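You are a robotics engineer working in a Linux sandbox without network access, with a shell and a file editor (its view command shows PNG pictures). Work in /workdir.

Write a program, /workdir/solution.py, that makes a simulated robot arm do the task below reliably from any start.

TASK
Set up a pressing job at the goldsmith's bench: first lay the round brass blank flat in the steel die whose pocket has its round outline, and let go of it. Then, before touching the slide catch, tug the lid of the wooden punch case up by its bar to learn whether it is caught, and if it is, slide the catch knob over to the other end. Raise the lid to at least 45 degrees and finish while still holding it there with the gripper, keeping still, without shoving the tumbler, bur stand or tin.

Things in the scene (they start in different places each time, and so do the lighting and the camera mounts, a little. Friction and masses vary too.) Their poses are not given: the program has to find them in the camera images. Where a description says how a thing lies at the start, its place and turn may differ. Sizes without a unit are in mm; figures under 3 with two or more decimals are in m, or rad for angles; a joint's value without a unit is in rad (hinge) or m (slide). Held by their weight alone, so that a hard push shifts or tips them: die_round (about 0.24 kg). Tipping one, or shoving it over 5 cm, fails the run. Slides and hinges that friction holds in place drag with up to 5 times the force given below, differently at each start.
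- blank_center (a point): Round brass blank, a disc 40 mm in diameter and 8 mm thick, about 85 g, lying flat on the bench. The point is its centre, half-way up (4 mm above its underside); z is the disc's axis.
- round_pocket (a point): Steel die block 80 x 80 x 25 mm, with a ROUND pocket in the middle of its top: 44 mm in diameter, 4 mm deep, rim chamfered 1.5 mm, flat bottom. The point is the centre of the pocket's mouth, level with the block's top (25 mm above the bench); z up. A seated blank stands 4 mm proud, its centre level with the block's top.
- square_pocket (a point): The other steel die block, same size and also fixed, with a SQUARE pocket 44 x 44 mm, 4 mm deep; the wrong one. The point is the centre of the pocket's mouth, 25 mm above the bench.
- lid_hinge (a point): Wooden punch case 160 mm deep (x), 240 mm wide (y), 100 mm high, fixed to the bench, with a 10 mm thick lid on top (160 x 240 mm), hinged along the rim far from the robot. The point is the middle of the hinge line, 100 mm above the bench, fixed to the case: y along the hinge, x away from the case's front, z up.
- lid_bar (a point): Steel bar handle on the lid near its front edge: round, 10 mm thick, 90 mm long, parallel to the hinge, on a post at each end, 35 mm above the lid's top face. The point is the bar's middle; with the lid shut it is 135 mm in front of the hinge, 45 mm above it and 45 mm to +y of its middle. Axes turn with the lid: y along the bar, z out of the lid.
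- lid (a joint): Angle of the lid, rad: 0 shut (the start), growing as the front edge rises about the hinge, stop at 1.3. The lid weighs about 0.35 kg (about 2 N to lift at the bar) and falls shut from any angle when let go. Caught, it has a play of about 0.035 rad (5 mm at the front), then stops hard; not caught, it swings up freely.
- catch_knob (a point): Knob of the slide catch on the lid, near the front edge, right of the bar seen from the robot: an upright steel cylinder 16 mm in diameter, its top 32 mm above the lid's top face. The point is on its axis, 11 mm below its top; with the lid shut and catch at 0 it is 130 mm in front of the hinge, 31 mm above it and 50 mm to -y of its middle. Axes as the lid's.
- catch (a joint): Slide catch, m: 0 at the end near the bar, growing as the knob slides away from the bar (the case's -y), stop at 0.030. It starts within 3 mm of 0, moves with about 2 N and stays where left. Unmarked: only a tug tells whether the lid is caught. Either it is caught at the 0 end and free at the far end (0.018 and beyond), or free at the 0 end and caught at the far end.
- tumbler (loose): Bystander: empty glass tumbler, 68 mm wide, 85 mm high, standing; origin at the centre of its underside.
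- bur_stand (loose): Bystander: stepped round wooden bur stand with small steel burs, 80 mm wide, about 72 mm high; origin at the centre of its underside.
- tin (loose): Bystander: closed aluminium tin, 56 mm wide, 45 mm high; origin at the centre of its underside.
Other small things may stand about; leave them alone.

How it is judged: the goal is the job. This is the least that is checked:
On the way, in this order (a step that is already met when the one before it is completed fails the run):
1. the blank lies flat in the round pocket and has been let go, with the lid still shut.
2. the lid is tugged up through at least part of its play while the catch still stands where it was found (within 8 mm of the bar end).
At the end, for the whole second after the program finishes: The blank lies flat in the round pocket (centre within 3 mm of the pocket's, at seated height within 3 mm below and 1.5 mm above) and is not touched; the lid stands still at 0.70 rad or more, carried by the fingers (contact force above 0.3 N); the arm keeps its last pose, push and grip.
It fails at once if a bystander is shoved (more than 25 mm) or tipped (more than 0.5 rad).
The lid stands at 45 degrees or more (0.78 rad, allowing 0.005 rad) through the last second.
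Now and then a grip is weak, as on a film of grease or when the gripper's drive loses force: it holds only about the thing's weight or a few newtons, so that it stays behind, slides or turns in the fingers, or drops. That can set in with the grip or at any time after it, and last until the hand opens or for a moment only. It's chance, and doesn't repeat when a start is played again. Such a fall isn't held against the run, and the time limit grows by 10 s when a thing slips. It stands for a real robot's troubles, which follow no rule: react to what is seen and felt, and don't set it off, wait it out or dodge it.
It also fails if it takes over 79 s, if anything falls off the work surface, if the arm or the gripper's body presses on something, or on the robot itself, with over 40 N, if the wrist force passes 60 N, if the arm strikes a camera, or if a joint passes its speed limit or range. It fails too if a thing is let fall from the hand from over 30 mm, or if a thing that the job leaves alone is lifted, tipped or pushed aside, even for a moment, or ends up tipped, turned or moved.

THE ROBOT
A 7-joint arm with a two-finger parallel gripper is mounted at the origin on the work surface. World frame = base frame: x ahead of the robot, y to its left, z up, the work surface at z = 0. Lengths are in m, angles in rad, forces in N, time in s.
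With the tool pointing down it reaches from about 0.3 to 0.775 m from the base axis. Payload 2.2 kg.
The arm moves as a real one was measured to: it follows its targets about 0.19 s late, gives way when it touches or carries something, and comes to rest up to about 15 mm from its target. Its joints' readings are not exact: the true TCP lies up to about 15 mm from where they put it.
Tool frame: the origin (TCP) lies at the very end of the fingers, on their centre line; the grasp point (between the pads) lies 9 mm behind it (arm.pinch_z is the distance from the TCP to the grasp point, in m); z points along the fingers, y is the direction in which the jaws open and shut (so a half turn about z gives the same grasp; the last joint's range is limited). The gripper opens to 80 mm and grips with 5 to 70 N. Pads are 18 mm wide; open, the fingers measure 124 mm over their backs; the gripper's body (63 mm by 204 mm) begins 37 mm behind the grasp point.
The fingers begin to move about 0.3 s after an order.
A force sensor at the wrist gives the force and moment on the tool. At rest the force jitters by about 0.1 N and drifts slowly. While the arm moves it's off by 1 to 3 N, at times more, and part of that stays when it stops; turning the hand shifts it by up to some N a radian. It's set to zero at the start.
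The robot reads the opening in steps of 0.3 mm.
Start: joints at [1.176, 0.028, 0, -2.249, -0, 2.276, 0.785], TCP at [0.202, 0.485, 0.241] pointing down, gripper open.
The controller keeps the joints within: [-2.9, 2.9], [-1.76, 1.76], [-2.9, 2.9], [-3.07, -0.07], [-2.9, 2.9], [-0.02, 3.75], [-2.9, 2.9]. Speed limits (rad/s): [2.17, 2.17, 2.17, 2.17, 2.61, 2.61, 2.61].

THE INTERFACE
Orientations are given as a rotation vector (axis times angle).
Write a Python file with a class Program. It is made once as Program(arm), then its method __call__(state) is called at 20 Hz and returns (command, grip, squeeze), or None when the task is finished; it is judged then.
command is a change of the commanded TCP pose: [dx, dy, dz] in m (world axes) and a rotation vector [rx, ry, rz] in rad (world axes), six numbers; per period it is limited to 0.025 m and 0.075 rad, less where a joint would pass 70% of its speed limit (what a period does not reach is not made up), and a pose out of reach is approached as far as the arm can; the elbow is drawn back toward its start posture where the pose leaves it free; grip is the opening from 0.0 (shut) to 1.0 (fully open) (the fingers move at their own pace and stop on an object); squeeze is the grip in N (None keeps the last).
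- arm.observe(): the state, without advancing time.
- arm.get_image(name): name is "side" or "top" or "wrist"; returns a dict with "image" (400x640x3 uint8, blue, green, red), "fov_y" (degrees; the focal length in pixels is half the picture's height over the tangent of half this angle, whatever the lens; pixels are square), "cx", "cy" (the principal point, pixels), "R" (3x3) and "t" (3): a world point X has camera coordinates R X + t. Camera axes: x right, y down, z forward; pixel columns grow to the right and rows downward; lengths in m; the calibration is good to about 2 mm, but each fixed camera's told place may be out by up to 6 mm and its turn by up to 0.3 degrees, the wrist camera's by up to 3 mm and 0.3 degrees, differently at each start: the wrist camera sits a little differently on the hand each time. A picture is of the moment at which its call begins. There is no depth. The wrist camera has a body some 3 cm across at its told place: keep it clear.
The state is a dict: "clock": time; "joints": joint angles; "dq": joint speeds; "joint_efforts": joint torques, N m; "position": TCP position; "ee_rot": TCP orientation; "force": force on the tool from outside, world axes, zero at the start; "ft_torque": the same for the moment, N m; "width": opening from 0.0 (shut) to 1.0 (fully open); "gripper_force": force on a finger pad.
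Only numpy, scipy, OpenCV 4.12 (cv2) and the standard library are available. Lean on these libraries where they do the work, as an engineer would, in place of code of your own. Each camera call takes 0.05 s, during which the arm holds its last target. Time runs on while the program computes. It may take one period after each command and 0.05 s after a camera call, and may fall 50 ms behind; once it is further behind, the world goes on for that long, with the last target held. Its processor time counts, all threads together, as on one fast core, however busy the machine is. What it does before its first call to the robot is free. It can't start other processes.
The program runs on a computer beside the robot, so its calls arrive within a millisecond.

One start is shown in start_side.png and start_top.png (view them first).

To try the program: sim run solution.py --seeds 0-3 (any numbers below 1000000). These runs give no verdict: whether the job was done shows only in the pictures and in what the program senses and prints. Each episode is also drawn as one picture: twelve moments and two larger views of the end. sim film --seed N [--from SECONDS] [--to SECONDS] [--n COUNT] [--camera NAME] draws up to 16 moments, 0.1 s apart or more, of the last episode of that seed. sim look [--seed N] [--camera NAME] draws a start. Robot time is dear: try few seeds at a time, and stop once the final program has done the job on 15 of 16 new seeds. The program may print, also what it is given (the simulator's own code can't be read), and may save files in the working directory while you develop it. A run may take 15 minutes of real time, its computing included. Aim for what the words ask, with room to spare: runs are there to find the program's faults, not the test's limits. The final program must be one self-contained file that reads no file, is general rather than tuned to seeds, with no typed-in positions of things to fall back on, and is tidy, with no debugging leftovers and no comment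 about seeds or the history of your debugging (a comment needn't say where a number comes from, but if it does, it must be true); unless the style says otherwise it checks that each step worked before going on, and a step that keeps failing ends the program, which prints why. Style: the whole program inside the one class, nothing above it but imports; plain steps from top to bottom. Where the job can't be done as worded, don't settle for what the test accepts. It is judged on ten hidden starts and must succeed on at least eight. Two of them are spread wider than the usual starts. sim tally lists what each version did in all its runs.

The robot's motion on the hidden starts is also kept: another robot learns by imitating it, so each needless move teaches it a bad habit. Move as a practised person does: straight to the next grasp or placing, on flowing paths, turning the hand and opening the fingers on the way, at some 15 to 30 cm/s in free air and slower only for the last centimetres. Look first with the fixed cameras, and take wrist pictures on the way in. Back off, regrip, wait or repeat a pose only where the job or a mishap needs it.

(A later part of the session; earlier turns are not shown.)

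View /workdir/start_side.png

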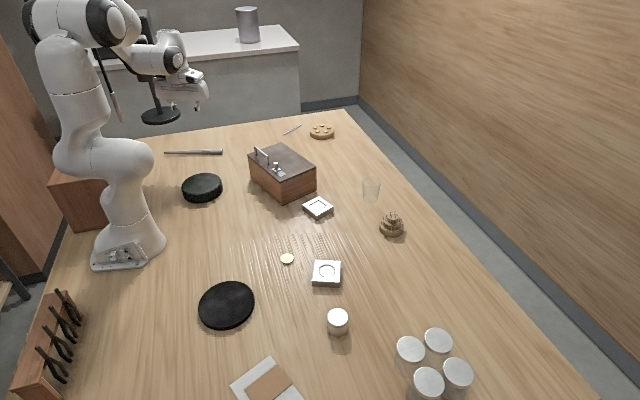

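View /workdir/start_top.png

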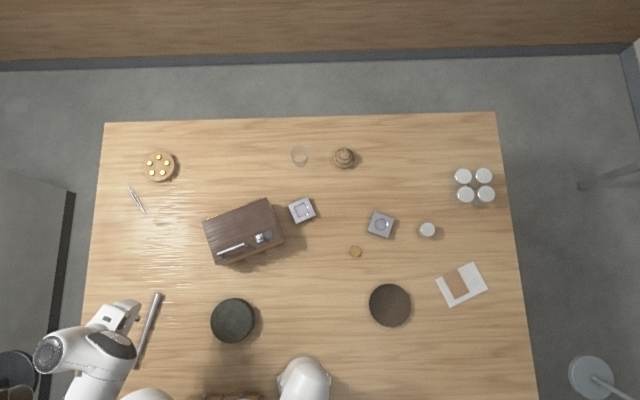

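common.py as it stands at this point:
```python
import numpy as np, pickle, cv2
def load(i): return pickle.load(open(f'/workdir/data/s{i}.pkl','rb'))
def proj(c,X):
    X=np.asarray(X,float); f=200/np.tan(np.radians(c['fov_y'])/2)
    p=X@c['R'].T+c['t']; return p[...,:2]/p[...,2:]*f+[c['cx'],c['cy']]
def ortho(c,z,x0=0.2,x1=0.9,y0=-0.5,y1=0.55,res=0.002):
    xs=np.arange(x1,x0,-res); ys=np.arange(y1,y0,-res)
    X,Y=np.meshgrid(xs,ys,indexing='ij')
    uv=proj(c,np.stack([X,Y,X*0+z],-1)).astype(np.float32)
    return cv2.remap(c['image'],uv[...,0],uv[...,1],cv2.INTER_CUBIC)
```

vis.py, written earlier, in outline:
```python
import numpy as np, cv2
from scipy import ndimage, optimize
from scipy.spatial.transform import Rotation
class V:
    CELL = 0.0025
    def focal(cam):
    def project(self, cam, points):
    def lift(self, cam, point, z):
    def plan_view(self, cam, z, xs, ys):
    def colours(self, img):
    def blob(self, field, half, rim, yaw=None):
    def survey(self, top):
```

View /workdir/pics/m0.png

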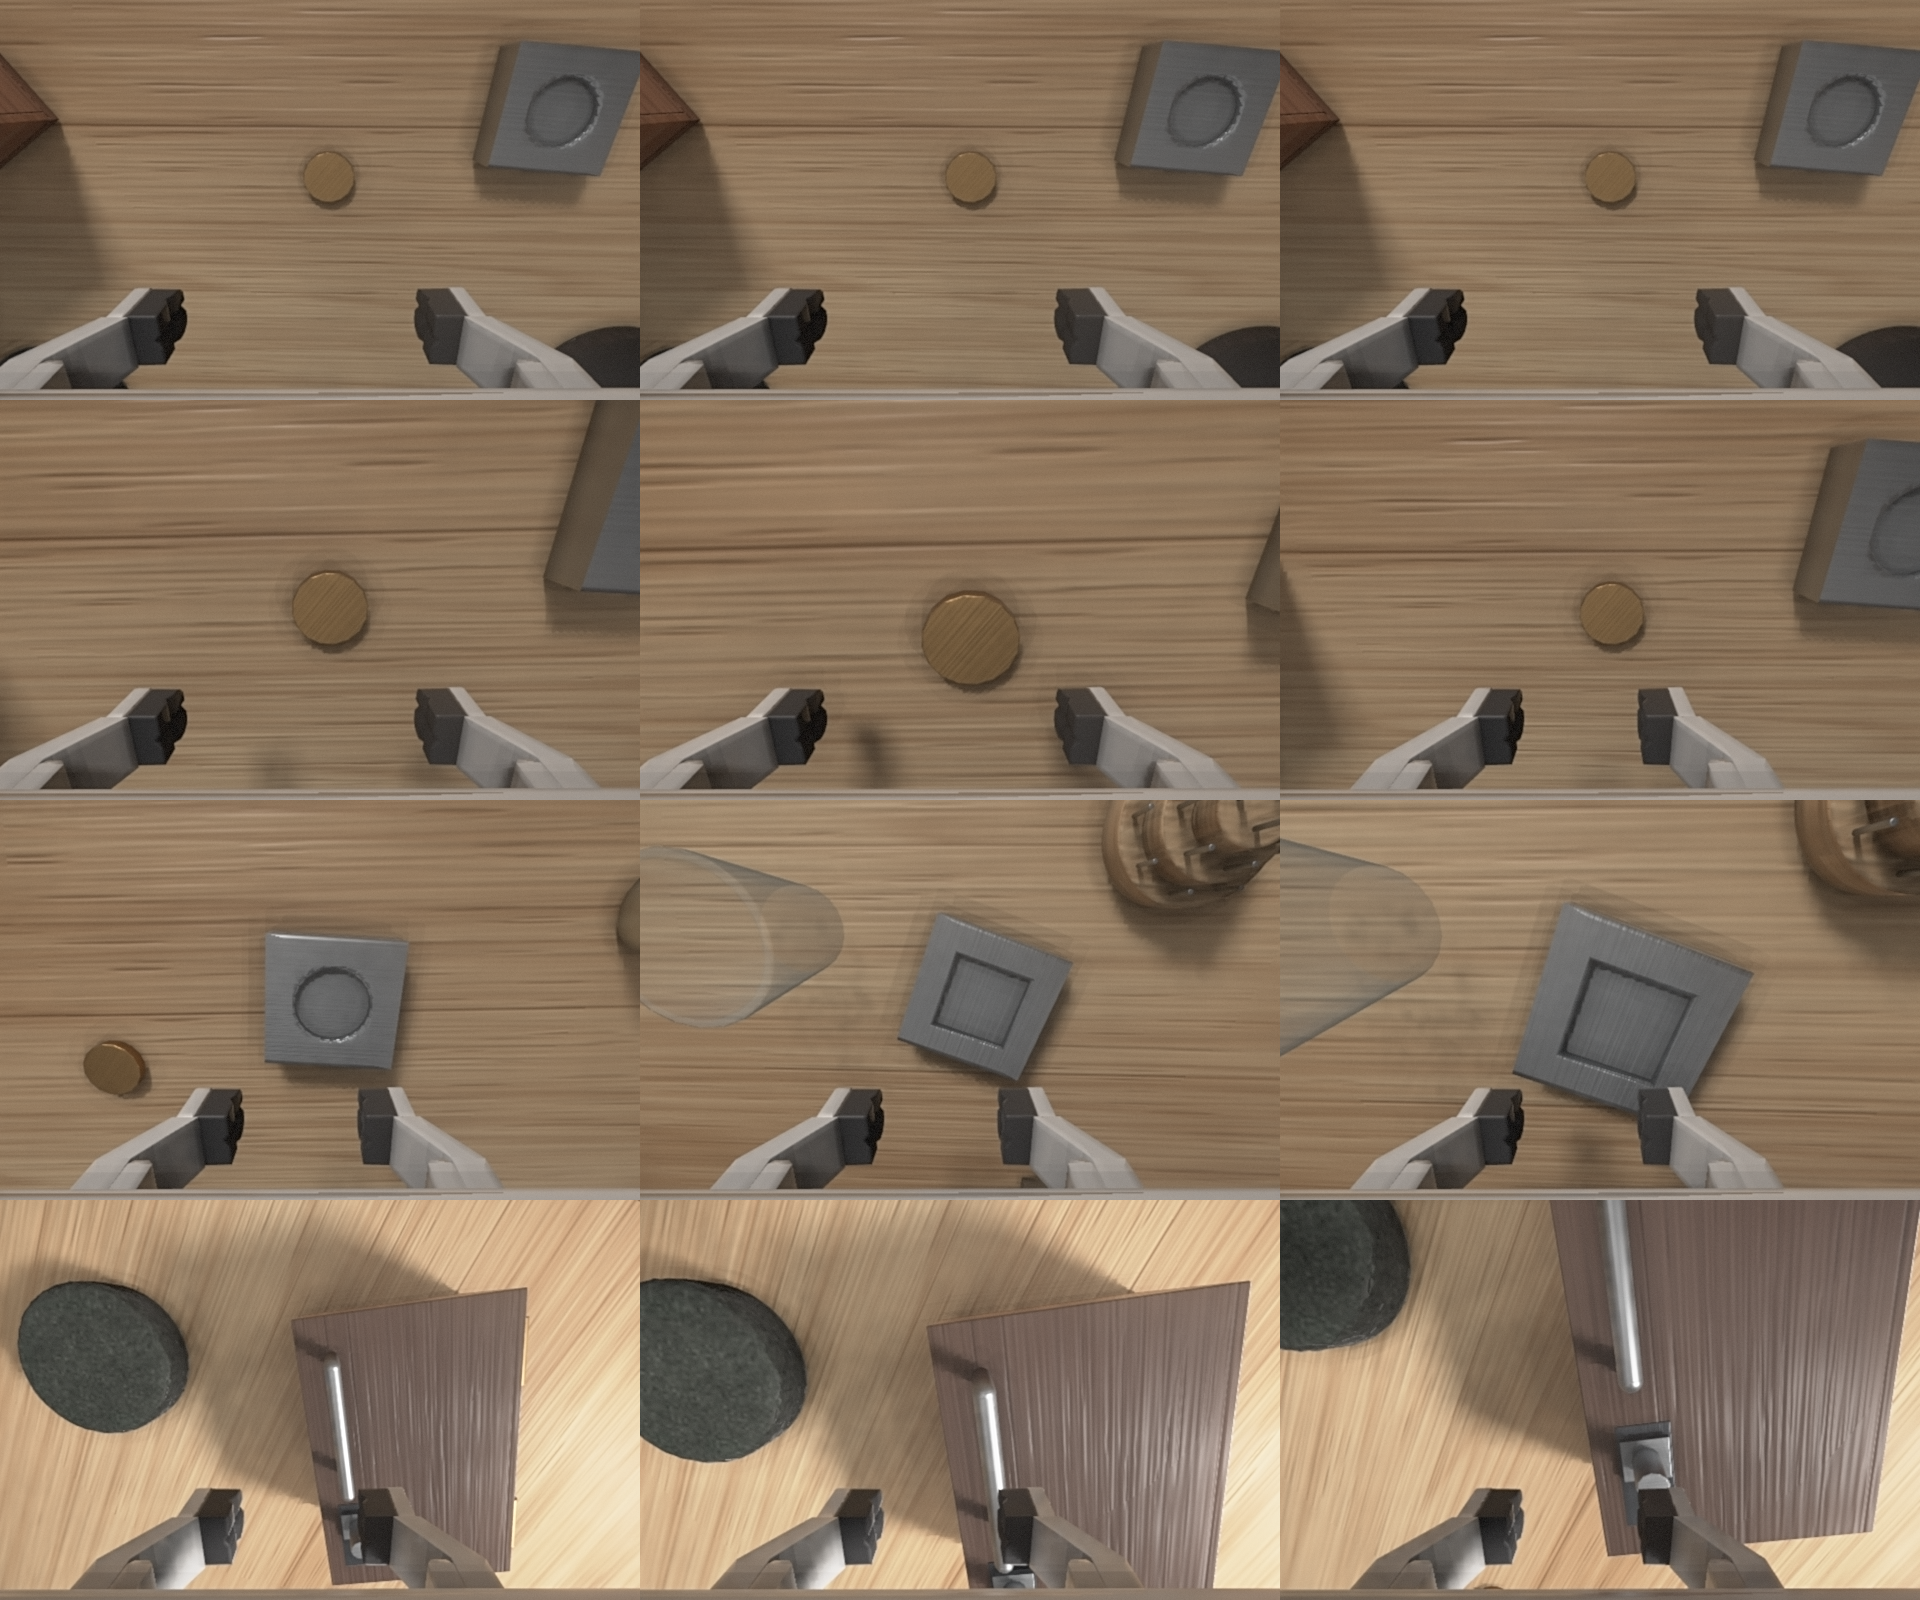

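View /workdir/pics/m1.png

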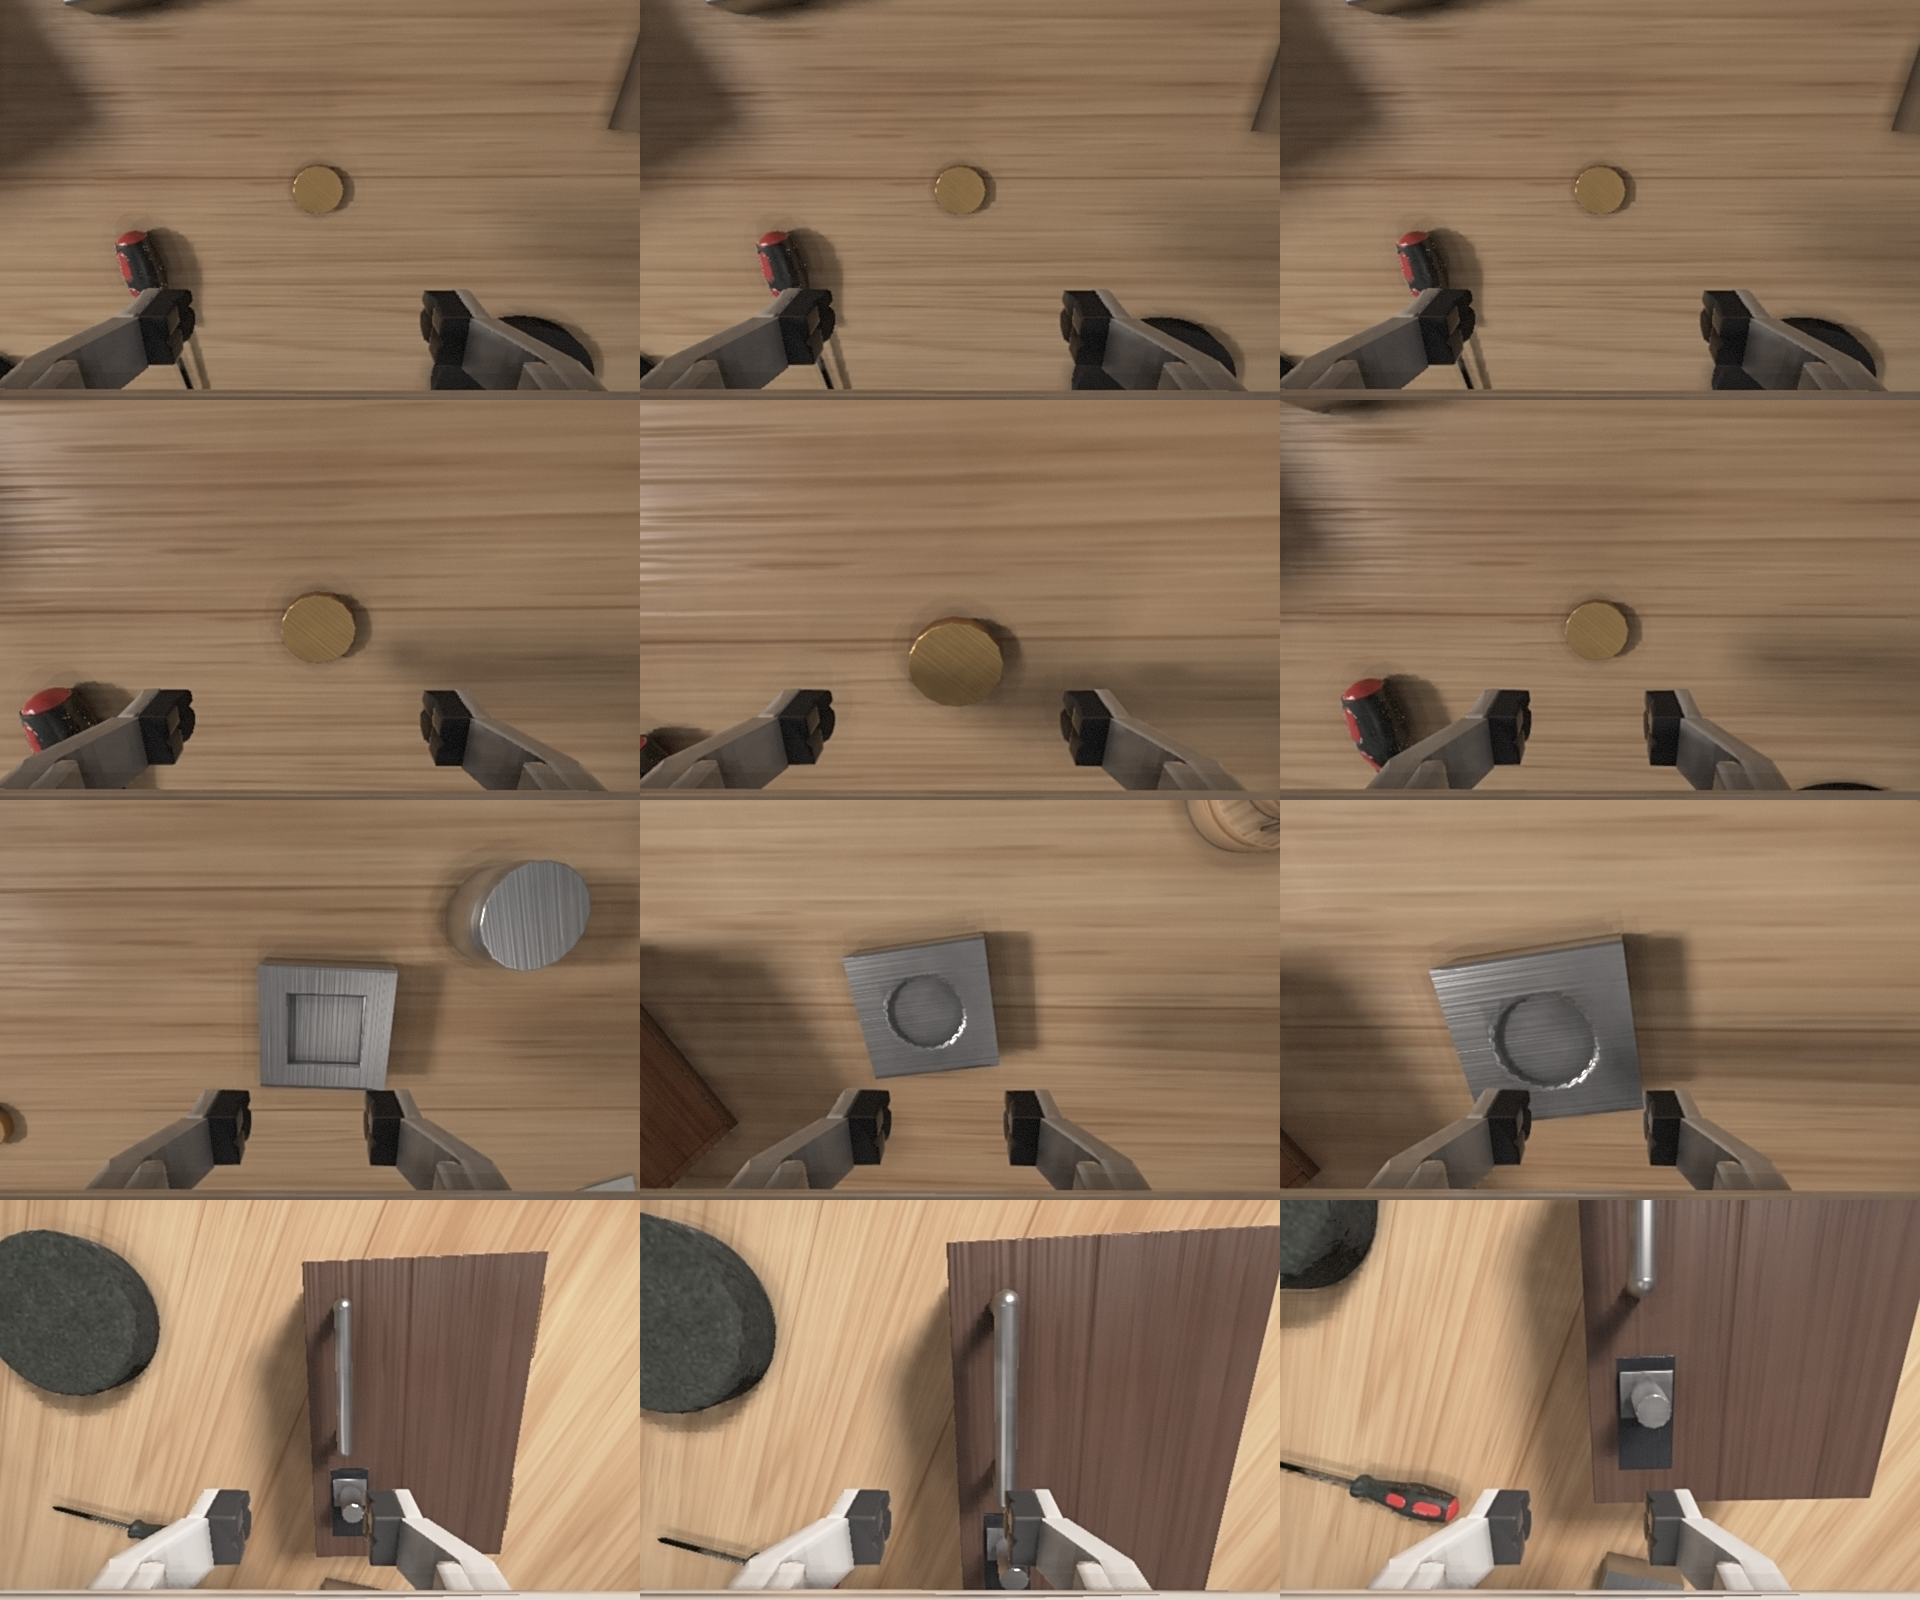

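```bash
cd /workdir; cat > t4.py <<'E'
from common import *
ims=[cv2.resize(load(i)['wrist']['image'][270:400,90:520],None,fx=2,fy=2,interpolation=cv2.INTER_CUBIC) for i in range(8)]
a=np.vstack([np.hstack(ims[2*r:2*r+2]) for r in range(4)])
log,pics=pickle.load(open('data/x0.pkl','rb'))
im=[c for t,s,c in pics if t=='b7'][0]['image']
b=np.hstack([cv2.resize(im[275:383,x:x+107],(860,864),interpolation=cv2.INTER_CUBIC) for x in (100,400)])
cv2.imwrite('pics/a.png',np.vstack([a,b]))
ims=[]
for k in (0,1):
    log,pics=pickle.load(open(f'data/x{k}.pkl','rb')); ims+=[c['image'] for t,s,c in pics if t=='mv'][1:4]
cv2.imwrite('pics/m0.png',np.vstack([np.hstack(ims[:3]),np.hstack(ims[3:])]))
E
python3 t4.py
```

View /workdir/pics/a.png

View /workdir/pics/m0.png

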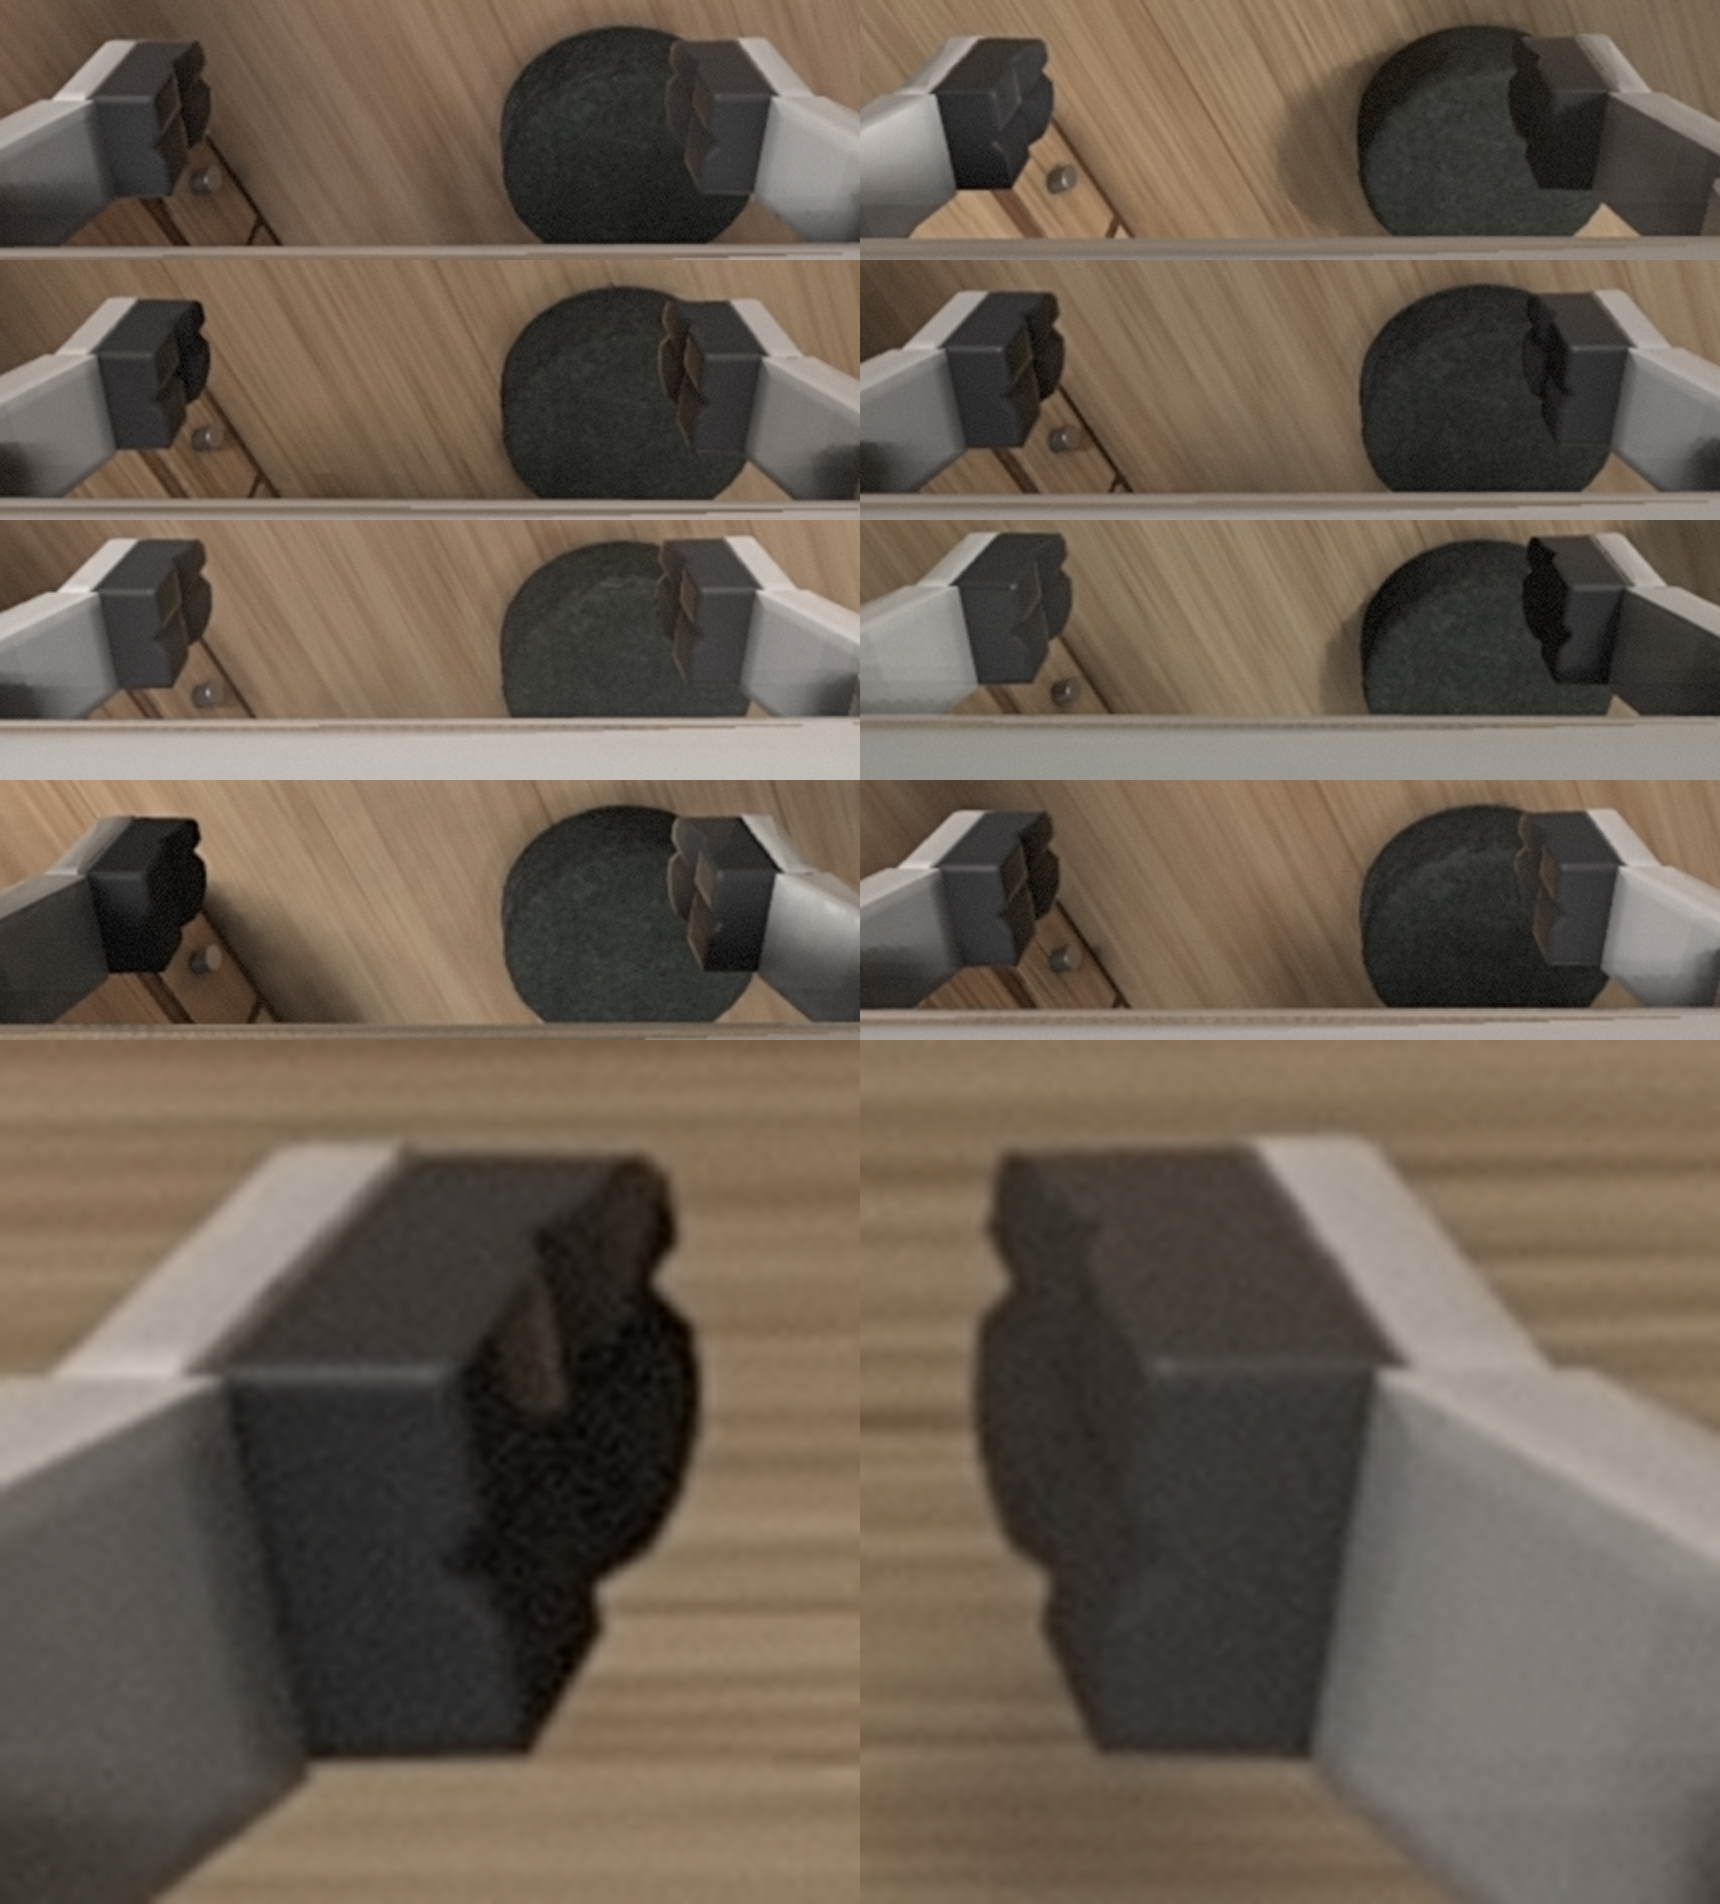

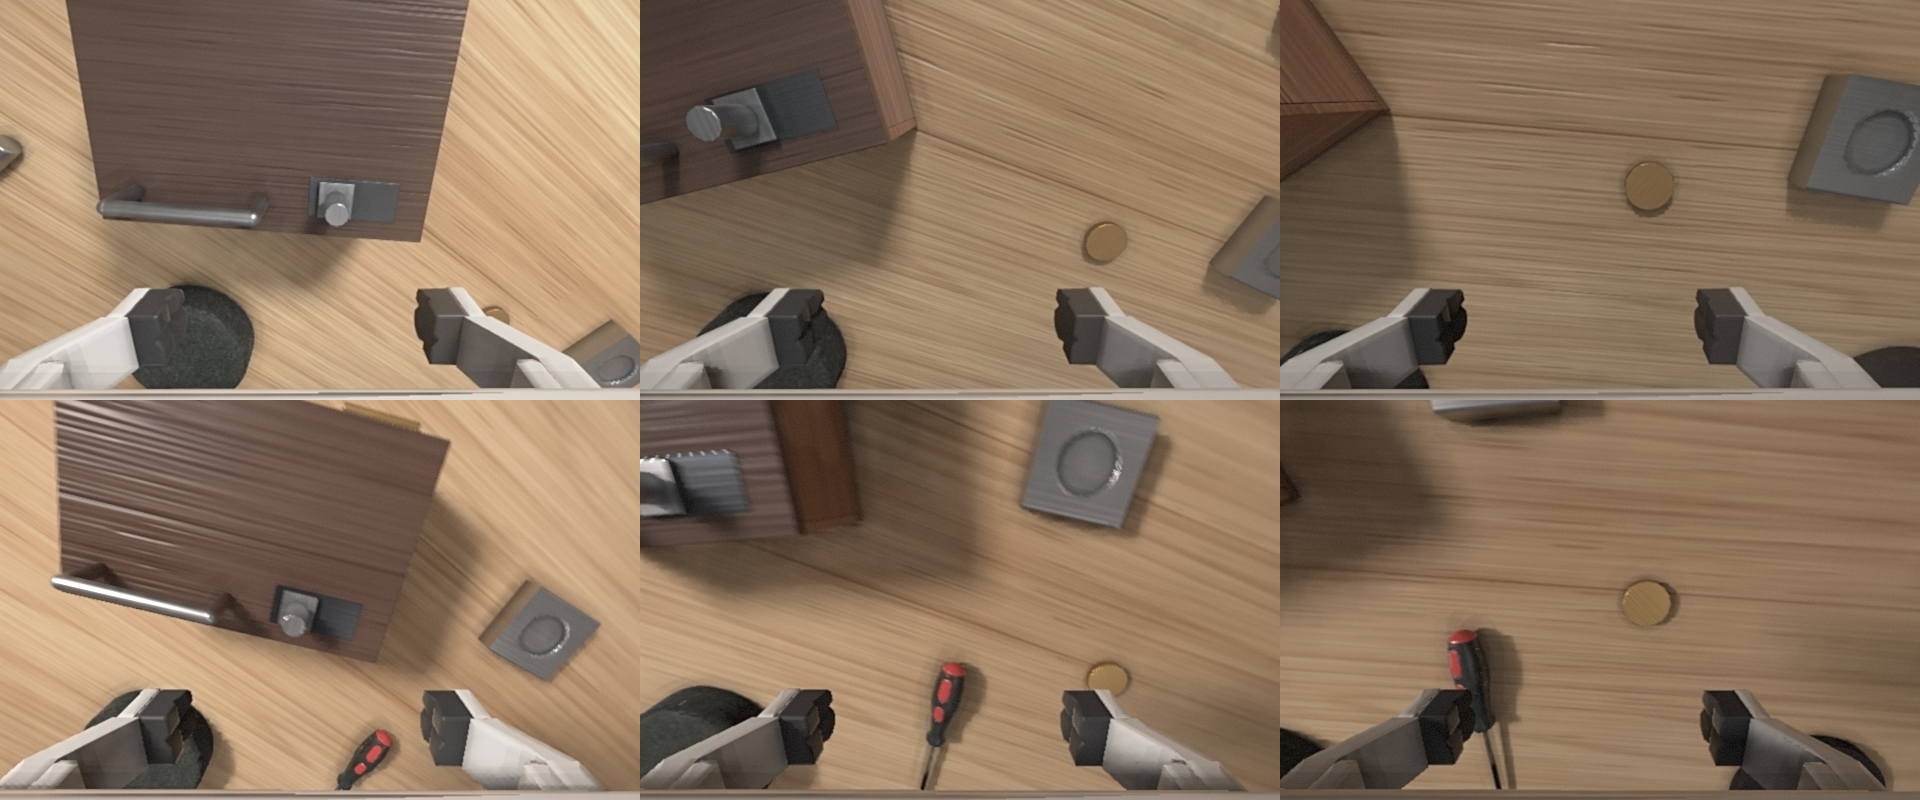

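```bash
cd /workdir; cat > fit.py <<'E'
from vis import *
class F(V):
    PAD=[0.009,0.0076,0.0076,-0.018]
    def feature(self, cam, w):
        log = cv2.log(cv2.GaussianBlur(cam["image"].astype(np.float32), (0, 0), 0.8) + 4)
        return log @ np.float32(w)
    STEEL=(1,0,-1); BRASS=(-1,1,0); DARK=(0,-1,0); WOOD=(0.7,-2.7,1.7)
    @staticmethod
    def place(pose, points):
        c, s = np.cos(pose[3]), np.sin(pose[3])
        return np.asarray(points) @ np.array([[c, s, 0], [-s, c, 0], [0, 0, 1]]) + pose[:3]
    def silhouette(self, cam, pose, solid):
        uv = self.project(cam, self.place(pose, solid)).astype(np.float32)
        corners = solid[cv2.convexHull(uv, returnPoints=False).ravel()]
        return np.stack([corners, np.roll(corners, -1, 0)], 1)
    def fit(self, cam, pose, edges, w, reach, slack, hidden=None, span=4):
        field = self.feature(cam, w)
        def sample(uv):
            flat = uv.reshape(len(uv), -1, 2).astype(np.float32)
            return cv2.remap(field, flat, None, cv2.INTER_LINEAR, borderMode=cv2.BORDER_REPLICATE).reshape(uv.shape[:-1])
        length = np.linalg.norm(edges[:, 1] - edges[:, 0], axis=1)
        along = np.interp((np.arange(96) + .5) / 96 * length.sum(), np.r_[0, length.cumsum()], np.arange(len(edges) + 1))
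        start, end = edges[along.astype(int)].transpose(1, 0, 2)
        points = start + (along % 1)[:, None] * (end - start)
        uv = self.project(cam, self.place(pose, points))
        tangent = self.project(cam, self.place(pose, points + 1e-3 * (end - start))) - uv
        tangent /= np.linalg.norm(tangent, axis=1, keepdims=True)
        normal = tangent[:, ::-1] * [1, -1]
        def visible(uv):
            ok = np.all((uv > 6) & (uv < [634, 394]), axis=-1)
            return ok if hidden is None else ok & ~hidden(uv)
        px = reach * self.focal(cam) / (cam["R"][2] @ self.place(pose,points.mean(0)) + cam["t"][2])
        shifts = np.stack(np.meshgrid(*[np.linspace(-px, px, 21)] * 2), -1).reshape(-1, 2)
        at = uv[:, None] + shifts
        gap = max(2.5, px / 12) * normal[:, None]
        step = np.clip(sample(at - gap) - sample(at + gap), -0.3, 0.3) * visible(at)
        uv = uv + shifts[step.sum(0).argmax()]
        guess, pose = np.array(pose), np.array(pose)
        for half in (2*span+max(0,int(px/10)-2), span, span):
            offsets = np.arange(-half, half + 0.1, 0.25)
            at = uv[:, None, None] + offsets[:, None, None] * normal[:, None, None] + np.arange(-2, 3, 2)[:, None] * tangent[:, None, None]
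            profile = sample(at).mean(2)
            step = -ndimage.gaussian_filter1d(profile, 4, axis=1, order=1, mode="nearest")*16
            seen = visible(uv)
            good = seen & (step.max(1) > 0.04)
            if good.sum() < 15: return None
            found = uv + offsets[step.argmax(1), None] * normal
            def misfit(p):
                return np.sum((self.project(cam, self.place(p, points)) - found) * normal, 1)[good]
            pose = optimize.least_squares(lambda p: np.r_[misfit(p), (p - guess) / slack], pose, x_scale=[.001,.001,.001,.01], loss="soft_l1" if half>span else "cauchy", f_scale=0.7, max_nfev=8).x
            uv = self.project(cam, self.place(pose, points))
        r=misfit(pose)
        self.last=(found[good],uv[seen],np.sum(abs(r)<1.2)/seen.sum(),seen.sum(),np.median(step.max(1)[seen]))
        return pose
    def pad_edges(self,w,P=None):
        x,d,e,z=self.PAD if P is None else P
        L=np.array([[[x,w/2+d,-0.002],[x,w/2+d,z+0.002]],[[x-.002,w/2+e,z],[-x+.002,w/2+e,z]]])
        return np.concatenate([L,(L*[1,-1,1])[:,::-1]])
    def in_tool(self,cam,st):
        R=Rotation.from_rotvec(st['ee_rot']).as_matrix()
        return dict(cam,R=cam['R']@R,t=cam['R']@st['position']+cam['t'])
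def ring(r,z,n=32):
    a=np.arange(n)*2*np.pi/n; return np.c_[r*np.cos(a),r*np.sin(a),a*0+z]
def box(x,y,z): return np.stack(np.meshgrid(x,y,z),-1).reshape(-1,3).astype(float)
def draw(cam,last,k=3,crop=None):
    im=cv2.resize(cam['image'],None,fx=k,fy=k,interpolation=cv2.INTER_CUBIC)
    for pts,c in ((last[1],(0,255,0)),(last[0],(0,0,255))):
        for p in pts: cv2.circle(im,tuple(((p+.5)*k-.5).round().astype(int).tolist()),1,c,-1)
    if crop:
        c=np.clip((last[1].mean(0)*k).astype(int),crop,[640*k-crop,400*k-crop]); im=im[c[1]-crop:c[1]+crop,c[0]-crop:c[0]+crop]
    return im
E
cat > t5.py <<'E'
from common import *; from fit import *; import time
np.set_printoptions(precision=2,suppress=True,linewidth=200)
f=F(); out=[]; obs=[]; ims=[]
S=[(load(i)['wrist'],load(i)['st']) for i in range(24)]
for k in (0,1): S+=[(c,s) for t,s,c in pickle.load(open(f'data/x{k}.pkl','rb'))[1] if t in('b7','half','bar4')]
for c,s in S:
    c=f.in_tool(c,s); t=time.time()
    p=f.fit(c,np.zeros(4),f.pad_edges(s['width']*.08)[:,::-1],f.DARK,0.005,np.array([.003,.003,.003,1e-4]))
    print(p*1000,f.last[2:],round(time.time()-t,3)); out.append(p); ims.append(draw(c,f.last)[800:1180,300:1550])
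print(np.mean(out[:24],0)*1000)
cv2.imwrite('pics/a.png',np.vstack([ims[i] for i in (0,1,5,25)]))
E
python3 t5.py
```

View /workdir/pics/a.png

```text
[-4.33  0.65 -1.03 -0.  ] (np.float64(0.40625), np.int64(96), np.float32(0.064333424)) 0.028
[-1.    4.9  -0.86 -0.  ] (np.float64(0.53125), np.int64(96), np.float32(0.17839727)) 0.023
[-1.55 -6.2  -3.97 -0.  ] (np.float64(0.3854166666666667), np.int64(96), np.float32(0.037940312)) 0.024
[-0.08 -0.06 -1.24  0.  ] (np.float64(0.625), np.int64(96), np.float32(0.04923083)) 0.021
[ 2.36 -4.96 -0.29  0.  ] (np.float64(0.23958333333333334), np.int64(96), np.float32(0.01683952)) 0.021
[ 3.95 -4.33 -5.8   0.  ] (np.float64(0.40625), np.int64(96), np.float32(0.052704178)) 0.023
[-0.05  1.2  -1.21 -0.  ] (np.float64(0.5), np.int64(96), np.float32(0.12654477)) 0.013
[-2.26 -1.15 -0.59 -0.  ] (np.float64(0.5), np.int64(96), np.float32(0.076056644)) 0.013
[-1.84 -1.5  -0.76  0.  ] (np.float64(0.5208333333333334), np.int64(96), np.float32(0.06574423)) 0.021
[-3.28  1.33 -0.89 -0.  ] (np.float64(0.40625), np.int64(96), np.float32(0.061853036)) 0.023
[-0.84  4.35 -4.84 -0.  ] (np.float64(0.375), np.int64(96), np.float32(0.041134182)) 0.022
[-1.31 -5.3  -0.36 -0.  ] (np.float64(0.3541666666666667), np.int64(96), np.float32(0.024551775)) 0.022
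[-0.5  -1.77  0.6   0.  ] (np.float64(0.4791666666666667), np.int64(96), np.float32(0.0775135)) 0.024
[-3.57  1.39 -1.16  0.  ] (np.float64(0.375), np.int64(96), np.float32(0.06300529)) 0.025
[ 1.04 -3.74 -0.23 -0.  ] (np.float64(0.2708333333333333), np.int64(96), np.float32(0.02585794)) 0.022
[-3.96 -3.13 -1.05 -0.  ] (np.float64(0.3645833333333333), np.int64(96), np.float32(0.03541083)) 0.023
[-2.16 -1.29 -0.49  0.  ] (np.float64(0.4791666666666667), np.int64(96), np.float32(0.055293594)) 0.024
[-4.37 -0.67 -1.41  0.  ] (np.float64(0.3645833333333333), np.int64(96), np.float32(0.077962786)) 0.026
[-1.54  0.54 -2.11  0.  ] (np.float64(0.6145833333333334), np.int64(96), np.float32(0.071328446)) 0.024
[1.89 3.   2.12 0.  ] (np.float64(0.40625), np.int64(96), np.float32(0.03775524)) 0.021
[-1.43 -0.07 -1.22  0.  ] (np.float64(0.5208333333333334), np.int64(96), np.float32(0.05932709)) 0.024
[ 0.05 -0.2  -0.65 -0.  ] (np.float64(0.6145833333333334), np.int64(96), np.float32(0.059878457)) 0.023
[ 0.28  2.78 -2.47 -0.  ] (np.float64(0.4791666666666667), np.int64(96), np.float32(0.0989224)) 0.022
[-7.46 -0.04 -2.18 -0.  ] (np.float64(0.3541666666666667), np.int64(96), np.float32(0.08098303)) 0.024
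[ 2.85  1.59 -0.1  -0.  ] (np.float64(0.21875), np.int64(96), np.float32(0.022579202)) 0.023
[ 0.09  4.07 -5.31 -0.  ] (np.float64(0.3020833333333333), np.int64(96), np.float32(0.028275596)) 0.023
[-2.84  5.73  3.12 -0.  ] (np.float64(0.5208333333333334), np.int64(96), np.float32(0.24077022)) 0.024
[-1.65 -6.33  1.52 -0.  ] (np.float64(0.4791666666666667), np.int64(96), np.float32(0.27499628)) 0.022
[-2.72  4.21 -6.99  0.  ] (np.float64(0.4479166666666667), np.int64(96), np.float32(0.07904841)) 0.024
[ 5.43 -6.93  3.49 -0.  ] (np.float64(0.3645833333333333), np.int64(96), np.float32(0.07317747)) 0.016
[-1.33 -0.59 -1.34 -0.  ]
```

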